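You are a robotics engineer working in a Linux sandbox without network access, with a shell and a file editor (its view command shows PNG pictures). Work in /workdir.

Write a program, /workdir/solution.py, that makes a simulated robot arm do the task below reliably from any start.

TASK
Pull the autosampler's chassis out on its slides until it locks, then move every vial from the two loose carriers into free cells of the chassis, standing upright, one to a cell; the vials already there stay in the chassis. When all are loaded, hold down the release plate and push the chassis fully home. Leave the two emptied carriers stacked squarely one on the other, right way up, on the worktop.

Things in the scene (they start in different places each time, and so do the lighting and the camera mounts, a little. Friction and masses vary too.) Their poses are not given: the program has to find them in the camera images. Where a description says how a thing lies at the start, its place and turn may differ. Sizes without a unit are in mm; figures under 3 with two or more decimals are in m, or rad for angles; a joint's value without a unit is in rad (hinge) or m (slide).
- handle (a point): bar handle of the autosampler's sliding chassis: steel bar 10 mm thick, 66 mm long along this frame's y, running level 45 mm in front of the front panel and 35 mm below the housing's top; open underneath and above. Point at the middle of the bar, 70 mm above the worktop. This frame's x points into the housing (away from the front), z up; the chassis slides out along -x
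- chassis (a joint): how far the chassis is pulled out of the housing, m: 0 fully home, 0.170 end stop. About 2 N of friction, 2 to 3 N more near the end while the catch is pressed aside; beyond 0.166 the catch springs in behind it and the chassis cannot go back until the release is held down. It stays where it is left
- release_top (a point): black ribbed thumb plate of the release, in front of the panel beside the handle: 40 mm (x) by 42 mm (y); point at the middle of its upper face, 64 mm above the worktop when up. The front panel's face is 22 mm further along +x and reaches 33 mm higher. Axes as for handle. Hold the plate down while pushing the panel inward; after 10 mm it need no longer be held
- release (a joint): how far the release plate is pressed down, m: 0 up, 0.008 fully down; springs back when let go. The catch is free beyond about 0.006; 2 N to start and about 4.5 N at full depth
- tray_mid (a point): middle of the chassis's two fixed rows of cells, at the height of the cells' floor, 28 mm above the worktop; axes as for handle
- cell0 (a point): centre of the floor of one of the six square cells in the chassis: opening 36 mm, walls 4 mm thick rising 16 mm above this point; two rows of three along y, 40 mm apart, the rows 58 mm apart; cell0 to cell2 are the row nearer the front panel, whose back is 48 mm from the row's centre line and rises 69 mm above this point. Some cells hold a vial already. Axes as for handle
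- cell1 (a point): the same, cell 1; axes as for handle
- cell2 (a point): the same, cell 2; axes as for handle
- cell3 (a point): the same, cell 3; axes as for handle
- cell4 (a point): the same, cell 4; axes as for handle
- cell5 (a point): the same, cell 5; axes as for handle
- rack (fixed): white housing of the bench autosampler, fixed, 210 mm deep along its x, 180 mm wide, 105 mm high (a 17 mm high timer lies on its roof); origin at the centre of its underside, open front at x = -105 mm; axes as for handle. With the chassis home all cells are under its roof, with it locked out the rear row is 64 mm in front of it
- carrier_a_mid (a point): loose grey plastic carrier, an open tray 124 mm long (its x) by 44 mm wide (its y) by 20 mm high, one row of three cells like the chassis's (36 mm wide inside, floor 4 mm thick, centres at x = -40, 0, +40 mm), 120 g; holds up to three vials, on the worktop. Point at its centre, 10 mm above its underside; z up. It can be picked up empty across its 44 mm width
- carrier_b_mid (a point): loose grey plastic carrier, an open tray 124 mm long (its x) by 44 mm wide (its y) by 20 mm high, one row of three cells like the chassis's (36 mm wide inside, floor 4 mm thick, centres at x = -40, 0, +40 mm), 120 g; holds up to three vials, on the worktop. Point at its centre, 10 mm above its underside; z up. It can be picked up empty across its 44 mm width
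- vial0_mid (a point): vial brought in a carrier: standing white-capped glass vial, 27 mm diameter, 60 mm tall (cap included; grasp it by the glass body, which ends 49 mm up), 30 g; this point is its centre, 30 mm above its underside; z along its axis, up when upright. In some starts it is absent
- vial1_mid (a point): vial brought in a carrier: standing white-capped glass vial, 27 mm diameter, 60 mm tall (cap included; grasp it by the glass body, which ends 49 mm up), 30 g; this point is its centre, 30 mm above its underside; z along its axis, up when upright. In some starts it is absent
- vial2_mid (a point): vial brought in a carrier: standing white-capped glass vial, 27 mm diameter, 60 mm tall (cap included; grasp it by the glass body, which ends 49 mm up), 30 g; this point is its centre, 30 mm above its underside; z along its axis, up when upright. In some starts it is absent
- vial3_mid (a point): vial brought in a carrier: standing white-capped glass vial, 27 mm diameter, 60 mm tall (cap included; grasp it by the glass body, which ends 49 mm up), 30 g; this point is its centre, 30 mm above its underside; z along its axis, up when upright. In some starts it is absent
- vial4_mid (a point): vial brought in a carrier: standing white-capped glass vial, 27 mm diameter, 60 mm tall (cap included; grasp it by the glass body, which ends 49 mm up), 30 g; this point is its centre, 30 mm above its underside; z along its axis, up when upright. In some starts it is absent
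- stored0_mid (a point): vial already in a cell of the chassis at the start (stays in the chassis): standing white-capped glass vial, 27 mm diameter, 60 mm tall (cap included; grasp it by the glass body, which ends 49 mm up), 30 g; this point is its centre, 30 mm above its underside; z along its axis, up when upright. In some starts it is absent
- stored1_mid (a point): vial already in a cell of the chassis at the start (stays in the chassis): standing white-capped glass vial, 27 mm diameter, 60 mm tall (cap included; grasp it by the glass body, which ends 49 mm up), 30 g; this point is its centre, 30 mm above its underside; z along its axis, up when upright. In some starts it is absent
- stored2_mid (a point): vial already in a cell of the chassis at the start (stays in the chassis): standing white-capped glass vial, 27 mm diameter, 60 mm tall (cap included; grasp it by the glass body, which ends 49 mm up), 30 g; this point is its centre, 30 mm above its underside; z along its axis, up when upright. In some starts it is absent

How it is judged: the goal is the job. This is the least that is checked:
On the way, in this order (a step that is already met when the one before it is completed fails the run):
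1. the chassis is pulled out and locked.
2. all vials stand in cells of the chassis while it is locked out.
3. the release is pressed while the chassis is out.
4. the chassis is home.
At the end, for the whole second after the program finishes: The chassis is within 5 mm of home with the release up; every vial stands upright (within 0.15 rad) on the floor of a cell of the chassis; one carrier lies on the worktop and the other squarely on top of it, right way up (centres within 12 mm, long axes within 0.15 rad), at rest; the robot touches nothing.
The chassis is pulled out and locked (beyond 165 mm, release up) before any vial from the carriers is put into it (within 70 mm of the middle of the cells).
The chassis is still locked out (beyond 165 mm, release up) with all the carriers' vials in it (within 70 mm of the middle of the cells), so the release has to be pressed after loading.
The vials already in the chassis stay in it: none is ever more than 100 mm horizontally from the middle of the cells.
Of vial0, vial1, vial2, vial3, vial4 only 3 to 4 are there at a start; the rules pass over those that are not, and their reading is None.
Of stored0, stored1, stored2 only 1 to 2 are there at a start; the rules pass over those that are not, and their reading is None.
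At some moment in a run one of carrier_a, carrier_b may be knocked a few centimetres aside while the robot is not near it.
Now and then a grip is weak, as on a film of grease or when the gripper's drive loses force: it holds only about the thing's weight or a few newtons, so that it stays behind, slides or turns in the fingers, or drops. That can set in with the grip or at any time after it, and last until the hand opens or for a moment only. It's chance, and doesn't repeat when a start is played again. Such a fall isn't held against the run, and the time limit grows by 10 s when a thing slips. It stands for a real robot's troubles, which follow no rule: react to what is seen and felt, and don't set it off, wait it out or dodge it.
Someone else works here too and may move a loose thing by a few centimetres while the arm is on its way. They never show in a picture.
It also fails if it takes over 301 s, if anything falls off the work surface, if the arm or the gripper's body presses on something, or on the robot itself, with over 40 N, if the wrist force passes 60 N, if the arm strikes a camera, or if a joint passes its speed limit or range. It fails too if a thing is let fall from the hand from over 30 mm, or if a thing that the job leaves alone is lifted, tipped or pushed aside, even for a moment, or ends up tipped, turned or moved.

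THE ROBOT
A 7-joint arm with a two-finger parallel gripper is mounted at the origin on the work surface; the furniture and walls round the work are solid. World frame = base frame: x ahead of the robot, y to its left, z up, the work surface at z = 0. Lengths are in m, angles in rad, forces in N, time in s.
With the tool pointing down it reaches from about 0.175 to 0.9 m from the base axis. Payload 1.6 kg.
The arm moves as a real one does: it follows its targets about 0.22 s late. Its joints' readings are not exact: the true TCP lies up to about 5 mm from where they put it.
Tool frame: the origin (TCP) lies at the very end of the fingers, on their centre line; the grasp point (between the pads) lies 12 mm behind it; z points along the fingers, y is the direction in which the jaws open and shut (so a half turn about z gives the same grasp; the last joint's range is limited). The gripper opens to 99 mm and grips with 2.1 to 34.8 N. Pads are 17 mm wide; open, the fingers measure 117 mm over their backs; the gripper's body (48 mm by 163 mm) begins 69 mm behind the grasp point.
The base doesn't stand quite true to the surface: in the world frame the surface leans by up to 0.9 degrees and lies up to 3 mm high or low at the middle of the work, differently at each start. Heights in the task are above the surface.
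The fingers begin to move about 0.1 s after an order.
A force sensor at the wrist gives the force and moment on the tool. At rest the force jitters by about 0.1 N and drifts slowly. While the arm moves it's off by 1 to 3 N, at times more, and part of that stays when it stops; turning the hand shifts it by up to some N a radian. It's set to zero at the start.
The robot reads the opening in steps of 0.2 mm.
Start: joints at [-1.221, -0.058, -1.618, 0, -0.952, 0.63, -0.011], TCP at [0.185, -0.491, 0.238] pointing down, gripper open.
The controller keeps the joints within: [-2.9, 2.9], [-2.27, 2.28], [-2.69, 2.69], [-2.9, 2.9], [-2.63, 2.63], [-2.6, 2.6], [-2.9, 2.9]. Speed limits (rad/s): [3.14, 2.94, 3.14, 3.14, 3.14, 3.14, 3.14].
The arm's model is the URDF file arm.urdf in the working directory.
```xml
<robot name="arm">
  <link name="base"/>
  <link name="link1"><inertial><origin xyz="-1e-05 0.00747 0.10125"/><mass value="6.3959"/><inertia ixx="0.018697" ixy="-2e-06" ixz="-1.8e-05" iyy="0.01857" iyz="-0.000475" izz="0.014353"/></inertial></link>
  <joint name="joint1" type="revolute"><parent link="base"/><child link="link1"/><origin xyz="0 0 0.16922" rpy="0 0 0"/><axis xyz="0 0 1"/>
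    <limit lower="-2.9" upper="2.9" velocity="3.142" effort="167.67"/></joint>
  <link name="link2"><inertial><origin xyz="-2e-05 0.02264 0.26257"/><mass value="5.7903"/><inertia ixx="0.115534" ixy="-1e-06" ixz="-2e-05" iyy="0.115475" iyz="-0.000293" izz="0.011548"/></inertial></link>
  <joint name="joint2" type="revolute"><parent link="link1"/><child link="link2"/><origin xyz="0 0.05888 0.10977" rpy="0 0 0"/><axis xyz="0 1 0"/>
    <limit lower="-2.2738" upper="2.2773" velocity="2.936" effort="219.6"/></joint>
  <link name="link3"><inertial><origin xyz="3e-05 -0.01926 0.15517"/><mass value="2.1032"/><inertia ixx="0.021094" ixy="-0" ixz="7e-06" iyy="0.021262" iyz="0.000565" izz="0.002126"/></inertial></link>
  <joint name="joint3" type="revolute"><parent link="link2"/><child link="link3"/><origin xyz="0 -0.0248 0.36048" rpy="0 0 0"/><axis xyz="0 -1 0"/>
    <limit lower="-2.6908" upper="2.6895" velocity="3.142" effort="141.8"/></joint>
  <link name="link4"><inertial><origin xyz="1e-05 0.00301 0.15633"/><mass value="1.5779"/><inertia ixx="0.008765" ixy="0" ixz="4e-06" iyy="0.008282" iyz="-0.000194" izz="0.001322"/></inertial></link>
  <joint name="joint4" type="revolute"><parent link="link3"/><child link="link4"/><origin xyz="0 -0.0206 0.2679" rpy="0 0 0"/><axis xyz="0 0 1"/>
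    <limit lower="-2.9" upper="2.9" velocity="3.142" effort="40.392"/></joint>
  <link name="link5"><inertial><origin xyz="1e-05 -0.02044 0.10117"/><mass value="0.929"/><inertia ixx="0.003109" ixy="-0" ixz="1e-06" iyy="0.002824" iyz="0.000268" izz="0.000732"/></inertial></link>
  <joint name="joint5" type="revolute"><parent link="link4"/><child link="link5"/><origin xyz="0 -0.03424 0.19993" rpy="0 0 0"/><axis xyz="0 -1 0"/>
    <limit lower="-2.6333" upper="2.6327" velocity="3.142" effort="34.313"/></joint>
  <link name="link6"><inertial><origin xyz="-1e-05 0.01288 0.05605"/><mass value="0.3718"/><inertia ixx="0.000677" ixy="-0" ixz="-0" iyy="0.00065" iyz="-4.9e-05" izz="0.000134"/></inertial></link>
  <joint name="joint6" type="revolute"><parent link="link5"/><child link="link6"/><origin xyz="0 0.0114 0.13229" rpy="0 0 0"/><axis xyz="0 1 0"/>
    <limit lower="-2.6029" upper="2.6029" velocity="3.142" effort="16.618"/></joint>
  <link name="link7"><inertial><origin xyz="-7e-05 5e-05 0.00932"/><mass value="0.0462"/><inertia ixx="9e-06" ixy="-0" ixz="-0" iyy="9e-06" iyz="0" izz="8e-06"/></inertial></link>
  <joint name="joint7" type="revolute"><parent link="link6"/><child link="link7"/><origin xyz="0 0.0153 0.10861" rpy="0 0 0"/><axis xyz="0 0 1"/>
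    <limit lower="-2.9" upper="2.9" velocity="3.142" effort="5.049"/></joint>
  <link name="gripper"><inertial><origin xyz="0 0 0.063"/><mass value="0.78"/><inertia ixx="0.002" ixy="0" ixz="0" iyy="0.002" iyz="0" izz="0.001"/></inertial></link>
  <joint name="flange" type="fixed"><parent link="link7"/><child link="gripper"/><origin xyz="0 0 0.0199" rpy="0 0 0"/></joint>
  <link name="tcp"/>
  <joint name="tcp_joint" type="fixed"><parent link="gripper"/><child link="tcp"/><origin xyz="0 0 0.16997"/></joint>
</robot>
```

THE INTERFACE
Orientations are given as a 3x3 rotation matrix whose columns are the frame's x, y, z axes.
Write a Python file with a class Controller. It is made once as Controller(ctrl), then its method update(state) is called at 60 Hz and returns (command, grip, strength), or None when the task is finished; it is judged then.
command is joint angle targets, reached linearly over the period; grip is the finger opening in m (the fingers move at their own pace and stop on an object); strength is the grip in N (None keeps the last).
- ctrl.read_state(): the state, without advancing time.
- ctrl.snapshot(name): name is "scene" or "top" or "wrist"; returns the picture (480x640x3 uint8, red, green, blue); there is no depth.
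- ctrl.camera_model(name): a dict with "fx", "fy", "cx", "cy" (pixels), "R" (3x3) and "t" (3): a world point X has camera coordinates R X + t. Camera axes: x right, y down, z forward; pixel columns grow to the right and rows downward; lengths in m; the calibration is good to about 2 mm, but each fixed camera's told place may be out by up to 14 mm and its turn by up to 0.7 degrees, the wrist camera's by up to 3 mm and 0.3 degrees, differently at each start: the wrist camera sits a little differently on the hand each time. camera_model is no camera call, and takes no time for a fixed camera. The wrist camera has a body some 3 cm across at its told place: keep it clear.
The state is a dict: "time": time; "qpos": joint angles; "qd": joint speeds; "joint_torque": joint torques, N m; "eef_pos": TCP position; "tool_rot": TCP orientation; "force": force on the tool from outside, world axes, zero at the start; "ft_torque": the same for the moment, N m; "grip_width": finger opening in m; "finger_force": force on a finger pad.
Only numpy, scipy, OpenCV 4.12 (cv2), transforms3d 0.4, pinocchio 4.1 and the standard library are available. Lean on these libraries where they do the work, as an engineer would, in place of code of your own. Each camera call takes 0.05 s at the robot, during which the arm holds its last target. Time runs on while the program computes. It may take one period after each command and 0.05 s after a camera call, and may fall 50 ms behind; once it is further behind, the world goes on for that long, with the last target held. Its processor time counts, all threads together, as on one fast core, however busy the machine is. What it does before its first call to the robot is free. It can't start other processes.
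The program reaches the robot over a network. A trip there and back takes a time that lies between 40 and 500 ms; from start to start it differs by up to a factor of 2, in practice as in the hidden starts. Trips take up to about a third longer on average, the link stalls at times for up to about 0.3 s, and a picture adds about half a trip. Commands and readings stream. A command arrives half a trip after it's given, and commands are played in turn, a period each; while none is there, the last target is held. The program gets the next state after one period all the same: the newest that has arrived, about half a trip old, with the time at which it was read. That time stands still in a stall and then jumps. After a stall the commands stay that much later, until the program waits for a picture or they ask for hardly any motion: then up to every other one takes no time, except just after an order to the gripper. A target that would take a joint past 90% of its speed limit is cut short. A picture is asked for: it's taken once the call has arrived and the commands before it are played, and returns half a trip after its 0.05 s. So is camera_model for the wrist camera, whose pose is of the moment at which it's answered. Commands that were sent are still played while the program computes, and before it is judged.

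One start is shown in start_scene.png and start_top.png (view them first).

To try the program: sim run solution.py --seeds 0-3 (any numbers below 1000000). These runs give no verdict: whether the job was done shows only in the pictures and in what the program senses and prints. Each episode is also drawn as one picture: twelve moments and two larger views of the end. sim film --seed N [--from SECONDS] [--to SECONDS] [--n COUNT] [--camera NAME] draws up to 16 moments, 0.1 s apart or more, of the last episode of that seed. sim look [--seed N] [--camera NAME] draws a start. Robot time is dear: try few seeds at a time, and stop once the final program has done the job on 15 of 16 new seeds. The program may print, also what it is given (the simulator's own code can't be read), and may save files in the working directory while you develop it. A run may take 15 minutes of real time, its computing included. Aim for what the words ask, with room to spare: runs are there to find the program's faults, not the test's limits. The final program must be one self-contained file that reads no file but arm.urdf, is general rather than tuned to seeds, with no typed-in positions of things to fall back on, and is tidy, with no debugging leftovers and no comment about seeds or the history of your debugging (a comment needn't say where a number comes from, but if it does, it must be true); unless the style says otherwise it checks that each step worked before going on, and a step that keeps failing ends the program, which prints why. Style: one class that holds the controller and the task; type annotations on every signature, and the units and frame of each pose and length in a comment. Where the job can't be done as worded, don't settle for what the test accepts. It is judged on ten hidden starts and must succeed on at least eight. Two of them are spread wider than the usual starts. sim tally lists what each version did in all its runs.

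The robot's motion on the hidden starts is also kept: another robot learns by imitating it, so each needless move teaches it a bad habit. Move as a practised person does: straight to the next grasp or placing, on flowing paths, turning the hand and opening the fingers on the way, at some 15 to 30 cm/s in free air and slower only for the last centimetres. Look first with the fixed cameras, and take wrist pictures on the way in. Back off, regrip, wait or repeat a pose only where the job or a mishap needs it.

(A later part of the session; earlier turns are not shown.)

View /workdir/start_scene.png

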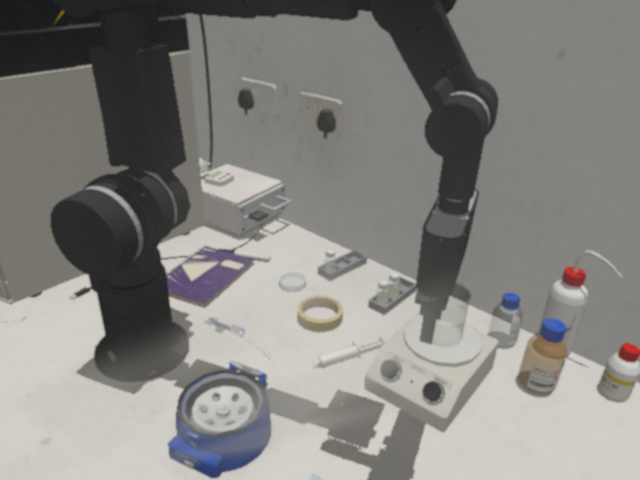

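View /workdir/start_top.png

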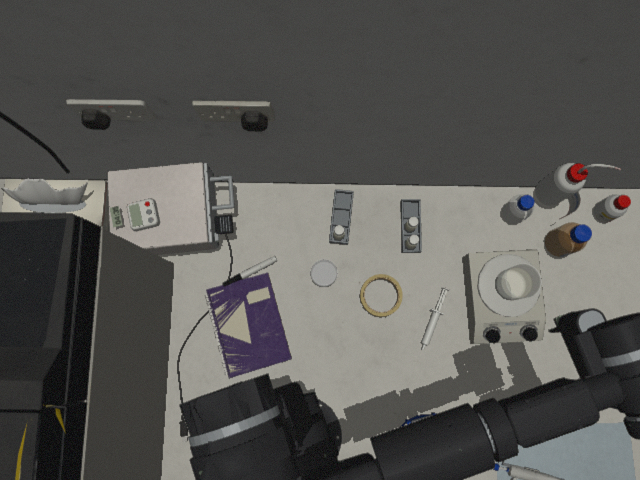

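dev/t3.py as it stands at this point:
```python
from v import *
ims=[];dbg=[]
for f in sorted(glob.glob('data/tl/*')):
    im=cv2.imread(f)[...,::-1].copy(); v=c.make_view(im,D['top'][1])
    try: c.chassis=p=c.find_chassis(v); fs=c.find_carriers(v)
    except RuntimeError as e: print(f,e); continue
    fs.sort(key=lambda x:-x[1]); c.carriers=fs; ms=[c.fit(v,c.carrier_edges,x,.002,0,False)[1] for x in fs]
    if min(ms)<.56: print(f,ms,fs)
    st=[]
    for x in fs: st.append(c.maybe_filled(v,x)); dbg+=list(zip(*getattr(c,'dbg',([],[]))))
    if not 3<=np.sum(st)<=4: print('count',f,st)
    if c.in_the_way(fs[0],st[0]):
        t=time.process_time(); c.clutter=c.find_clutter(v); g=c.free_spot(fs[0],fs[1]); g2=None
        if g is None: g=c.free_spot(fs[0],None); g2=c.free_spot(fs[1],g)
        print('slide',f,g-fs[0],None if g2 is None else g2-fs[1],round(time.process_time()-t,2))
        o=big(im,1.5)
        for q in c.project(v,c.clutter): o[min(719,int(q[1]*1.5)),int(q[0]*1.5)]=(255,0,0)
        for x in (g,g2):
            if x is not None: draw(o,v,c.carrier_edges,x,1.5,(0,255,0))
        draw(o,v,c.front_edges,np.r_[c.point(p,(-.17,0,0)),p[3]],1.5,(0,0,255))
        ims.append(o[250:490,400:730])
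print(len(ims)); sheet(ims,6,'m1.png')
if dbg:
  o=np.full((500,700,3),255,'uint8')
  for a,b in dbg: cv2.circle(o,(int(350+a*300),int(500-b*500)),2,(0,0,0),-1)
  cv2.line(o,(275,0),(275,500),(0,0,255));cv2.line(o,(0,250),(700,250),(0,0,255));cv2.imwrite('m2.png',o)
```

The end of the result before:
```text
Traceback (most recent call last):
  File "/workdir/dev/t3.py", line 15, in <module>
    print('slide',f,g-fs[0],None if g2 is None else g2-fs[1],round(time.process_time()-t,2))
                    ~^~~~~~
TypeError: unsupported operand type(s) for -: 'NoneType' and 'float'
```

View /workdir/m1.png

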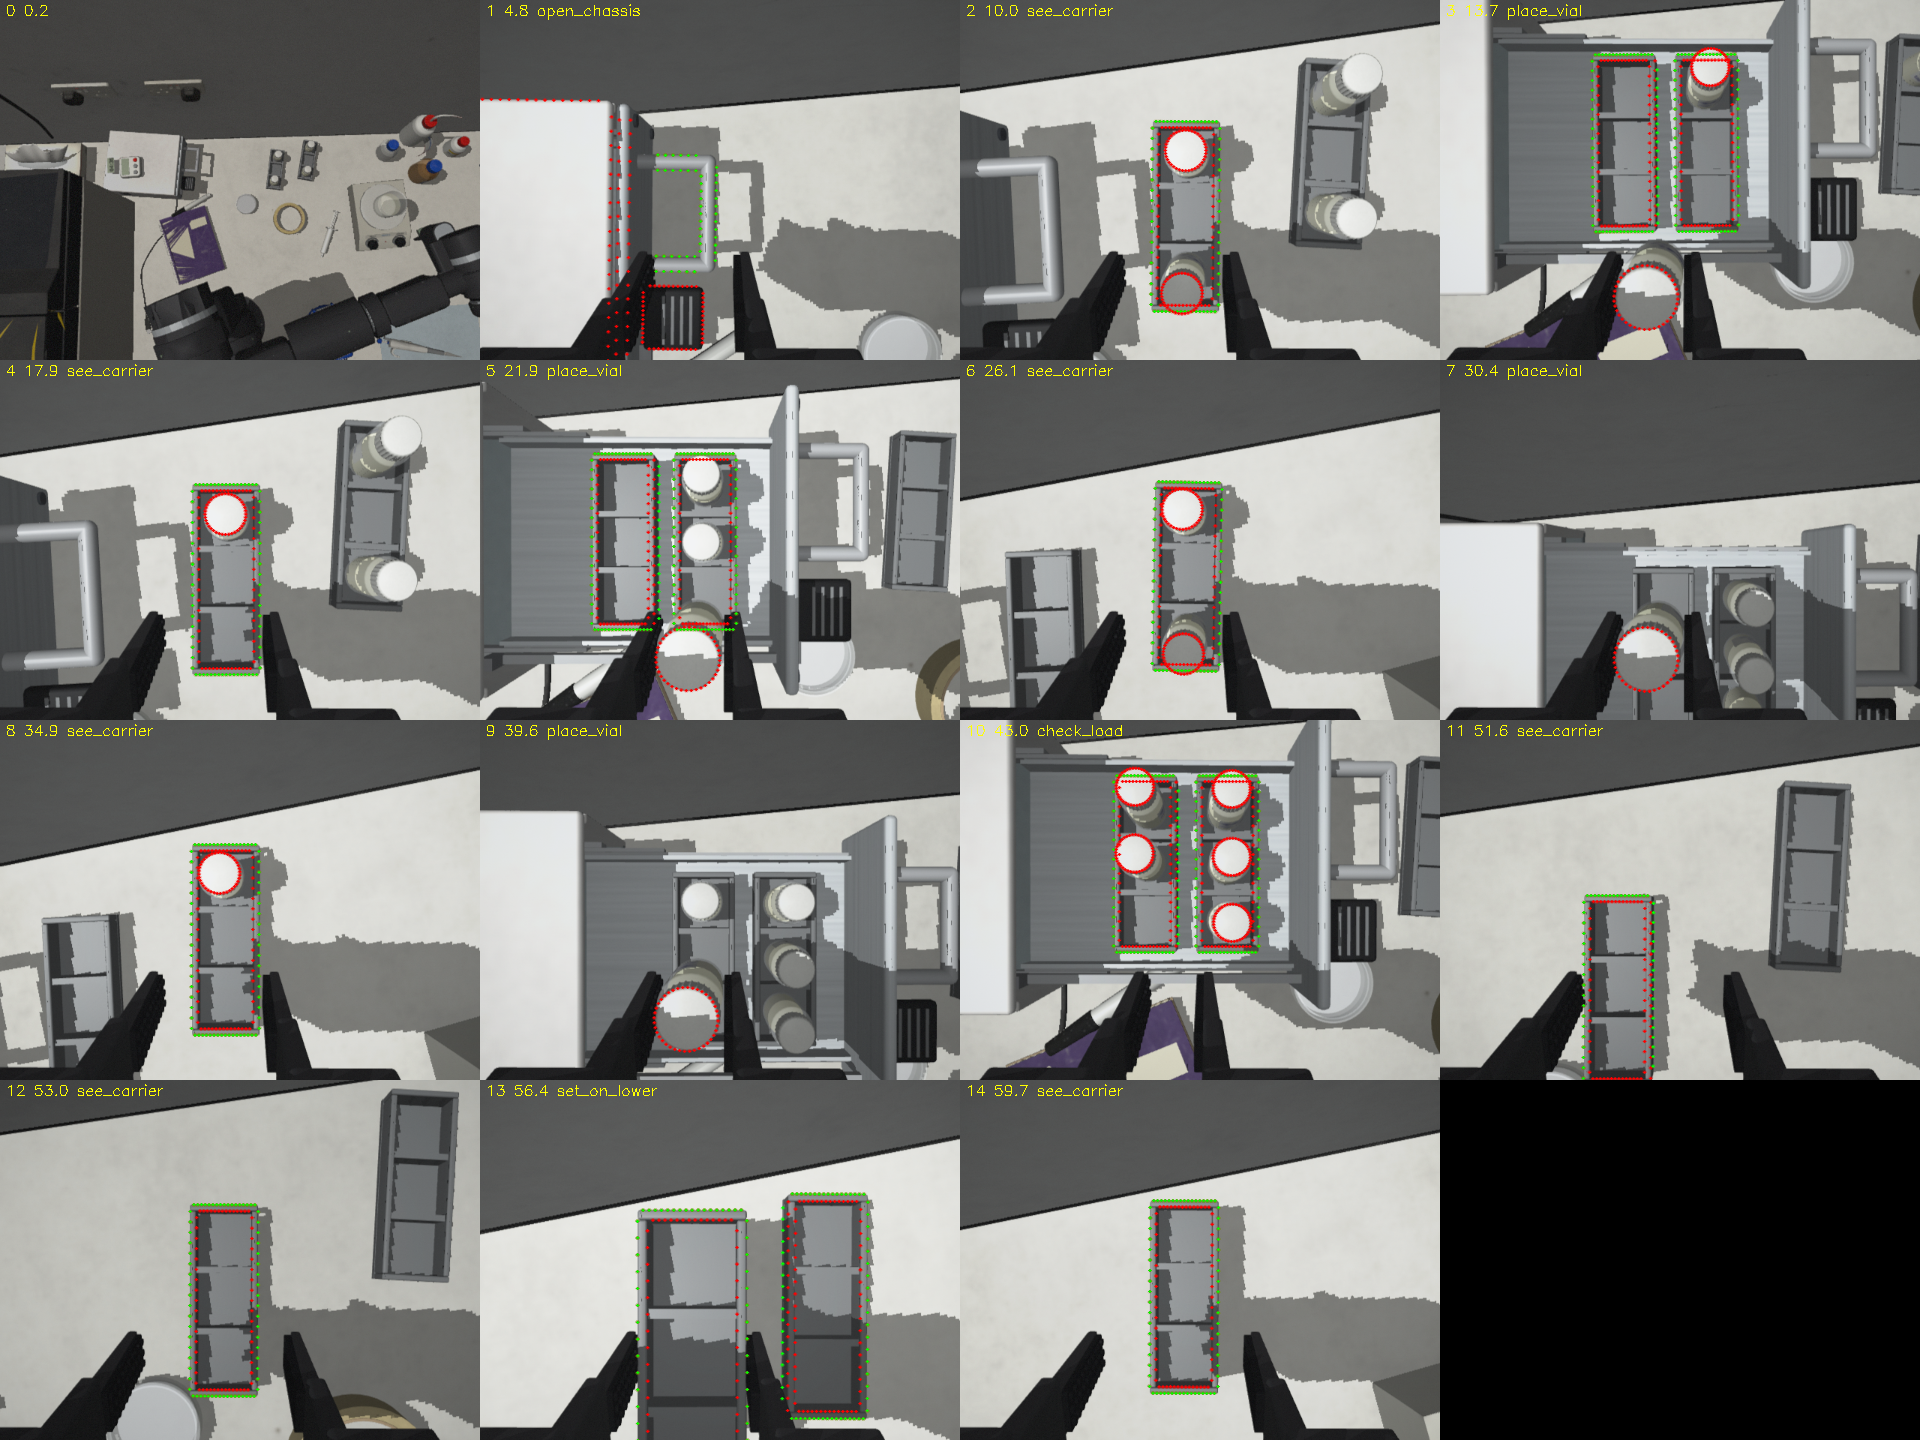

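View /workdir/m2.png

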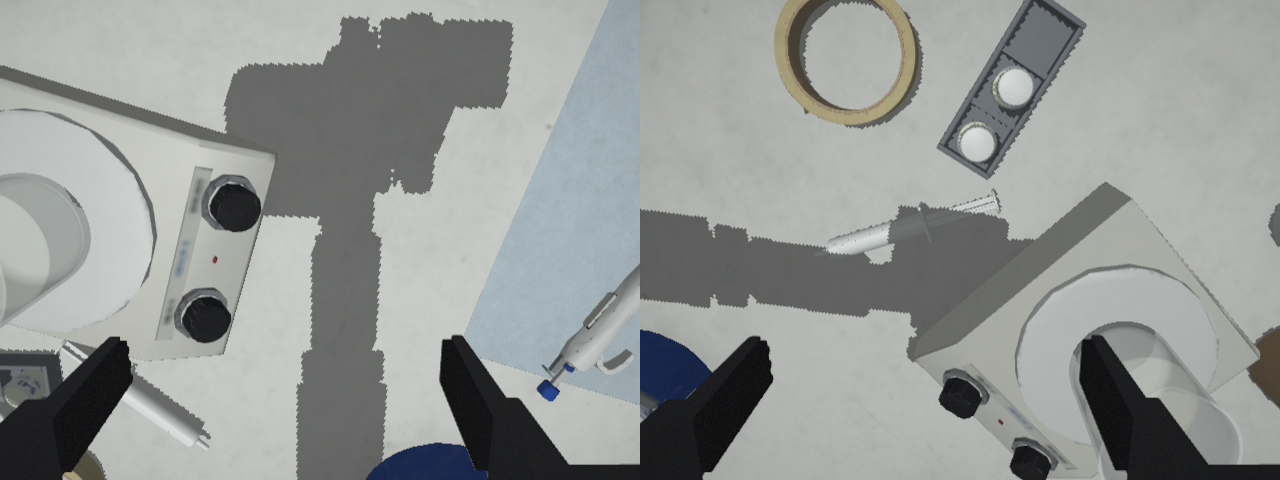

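```bash
cd /workdir; sed -i "s/        if g is None: g=c.free_spot(fs\[0\],None); g2=c.free_spot(fs\[1\],g)/        if g is None: g=c.free_spot(fs[0],None); g2=c.free_spot(fs[1],g)\n        if g is None: print('NONE',f,p,fs,ms); continue/" dev/t3.py; python dev/t3.py
```

```text
NONE data/tl/look_100.png [0.4929 0.1667 0.     1.5517] [array([ 0.2816,  0.5219,  0.    , -0.0356]), array([ 0.3966, -0.2139,  0.    , -0.2962])] [0.5846527814865112, 0.6950675547122955]
count data/tl/look_101.png [array([ True,  True,  True]), array([ True,  True,  True])]
slide data/tl/look_103.png [-0.0006 -0.04    0.     -0.0851] None 0.03
slide data/tl/look_48.png [ 0.0016 -0.04    0.     -0.5048] None 0.03
slide data/tl/look_51.png [-0.0051 -0.0798  0.      0.    ] [ 0.043  -0.0328  0.      0.    ] 0.14
slide data/tl/look_53.png [ 0.      0.      0.     -0.5989] None 0.03
count data/tl/look_55.png [array([ True,  True,  True]), array([ True,  True,  True])]
count data/tl/look_62.png [array([False,  True,  True]), array([ True,  True,  True])]
slide data/tl/look_62.png [-0.0046 -0.0498  0.      0.    ] None 0.04
slide data/tl/look_68.png [-0.0353 -0.0464  0.      0.    ] [-0.0022 -0.0199  0.     -0.1282] 0.13
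slide data/tl/look_78.png [ 0.0001 -0.04    0.     -0.1915] None 0.04
count data/tl/look_80.png [array([ True,  True,  True]), array([ True,  True,  True])]
slide data/tl/look_80.png [ 0.0038 -0.0398  0.     -0.3052] None 0.05
slide data/tl/look_81.png [-0.0032 -0.0599  0.      0.    ] [-0.0011 -0.02    0.     -0.0883] 0.07
slide data/tl/look_90.png [-0.0012 -0.0099  0.     -0.3291] None 0.03
data/tl/look_91.png [0.6824456751346588, 0.5483838319778442] [array([ 0.4278, -0.1212,  0.    ,  0.0175]), array([ 0.4317, -0.3084,  0.    ,  0.1459])]
slide data/tl/look_97.png [-0.0023 -0.06    0.     -0.0883] [-0.0008 -0.02    0.     -0.5866] 0.07
slide data/tl/look_99.png [-0.0023 -0.0199  0.     -0.3811] None 0.03
count data/tl/s201.png [array([ True,  True,  True]), array([ True, False,  True])]
slide data/tl/s201.png [ 0.0036 -0.0398  0.     -0.471 ] None 0.03
slide data/tl/s202.png [ 0.0003 -0.02    0.      0.    ] None 0.03
count data/tl/s203.png [array([ True,  True,  True]), array([False,  True,  True])]
count data/tl/s204.png [array([ True,  True,  True]), array([ True,  True,  True])]
count data/tl/s205.png [array([ True,  True,  True]), array([ True, False,  True])]
slide data/tl/s205.png [-0.0009 -0.01    0.      0.    ] None 0.03
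slide data/tl/s212.png [ 0.0006 -0.04    0.     -0.6594] None 0.03
count data/tl/s218.png [array([ True, False,  True]), array([ True,  True,  True])]
slide data/tl/s220.png [-0.0095 -0.0513  0.      0.    ] None 0.03
count data/tl/s226.png [array([False,  True,  True]), array([ True,  True,  True])]
count data/tl/s230.png [array([ True, False,  True]), array([ True,  True,  True])]
slide data/tl/s231.png [-0.0002 -0.01    0.     -0.1121] None 0.03
slide data/tl/s237.png [ 0.0009 -0.02    0.      0.    ] None 0.03
count data/tl/s243.png [array([ True,  True,  True]), array([ True,  True,  True])]
count data/tl/s244.png [array([ True,  True,  True]), array([ True, False,  True])]
count data/tl/s246.png [array([ True,  True,  True]), array([ True,  True,  True])]
slide data/tl/s247.png [-0.0003 -0.02    0.     -0.6324] None 0.03
slide data/tl/s252.png [-0.0004 -0.03    0.     -0.7779] None 0.03
count data/tl/s258.png [array([ True,  True,  True]), array([ True,  True,  True])]
slide data/tl/s259.png [ 0.0012 -0.02    0.     -0.199 ] None 0.03
slide data/tl/s262.png [ 0.0005 -0.01    0.     -0.3746] None 0.03
slide data/tl/s268.png [-0.0032 -0.0499  0.      0.    ] None 0.04
slide data/tl/s269.png [ 0.0005 -0.01    0.      0.1106] None 0.03
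slide data/tl/s276.png [ 0.0039 -0.0599  0.     -0.254 ] None 0.03
slide data/tl/s278.png [-0.0438 -0.051   0.     -0.5369] None 0.05
slide data/tl/s282.png [ 0.0005 -0.05    0.     -0.0996] None 0.03
slide data/tl/s283.png [-0.0084 -0.0594  0.      0.    ] None 0.04
slide data/tl/s284.png [-0.01   -0.0907  0.      0.    ] [ 0.0022 -0.0399  0.      0.    ] 0.08
count data/tl/s287.png [array([False,  True,  True]), array([ True,  True,  True])]
count data/tl/s291.png [array([ True,  True,  True]), array([ True,  True,  True])]
slide data/tl/s298.png [-0.014  -0.0207  0.      0.2035] None 0.03
slide data/tl/s306.png [ 0.0008 -0.02    0.     -0.0782] None 0.03
slide data/tl/s309.png [ 0.0584 -0.0713  0.      0.    ] None 0.05
count data/tl/s310.png [array([ True,  True,  True]), array([ True, False,  True])]
data/tl/s317.png [0.5402576625347137, 0.5766314566135406] [array([ 0.3473,  0.5086,  0.    , -0.0142]), array([ 0.4363, -0.1466,  0.    ,  0.3113])]
count data/tl/s317.png [array([ True,  True,  True]), array([ True,  True,  True])]
NONE data/tl/s317.png [0.4842 0.1205 0.     1.6028] [array([ 0.3473,  0.5086,  0.    , -0.0142]), array([ 0.4363, -0.1466,  0.    ,  0.3113])] [0.5402576625347137, 0.5766314566135406]
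count data/tl/s318.png [array([ True, False,  True]), array([ True,  True,  True])]
count data/tl/s320.png [array([ True,  True,  True]), array([ True,  True,  True])]
count data/tl/s322.png [array([ True,  True,  True]), array([ True, False,  True])]
data/tl/s324.png [0.5563841462135315, 0.6464599370956421] [array([ 0.2658,  0.4906,  0.    , -0.007 ]), array([ 0.4776, -0.1608,  0.    , -0.046 ])]
NONE data/tl/s324.png [0.4694 0.1394 0.     1.5627] [array([ 0.2658,  0.4906,  0.    , -0.007 ]), array([ 0.4776, -0.1608,  0.    , -0.046 ])] [0.5563841462135315, 0.6464599370956421]
count data/tl/s328.png [array([ True,  True, False]), array([ True,  True,  True])]
slide data/tl/s329.png [ 0.0005 -0.02    0.     -0.3969] None 0.03
slide data/tl/s336.png [-0.0014 -0.0099  0.     -0.5229] None 0.03
35
```

View /workdir/m1.png

View /workdir/m2.png

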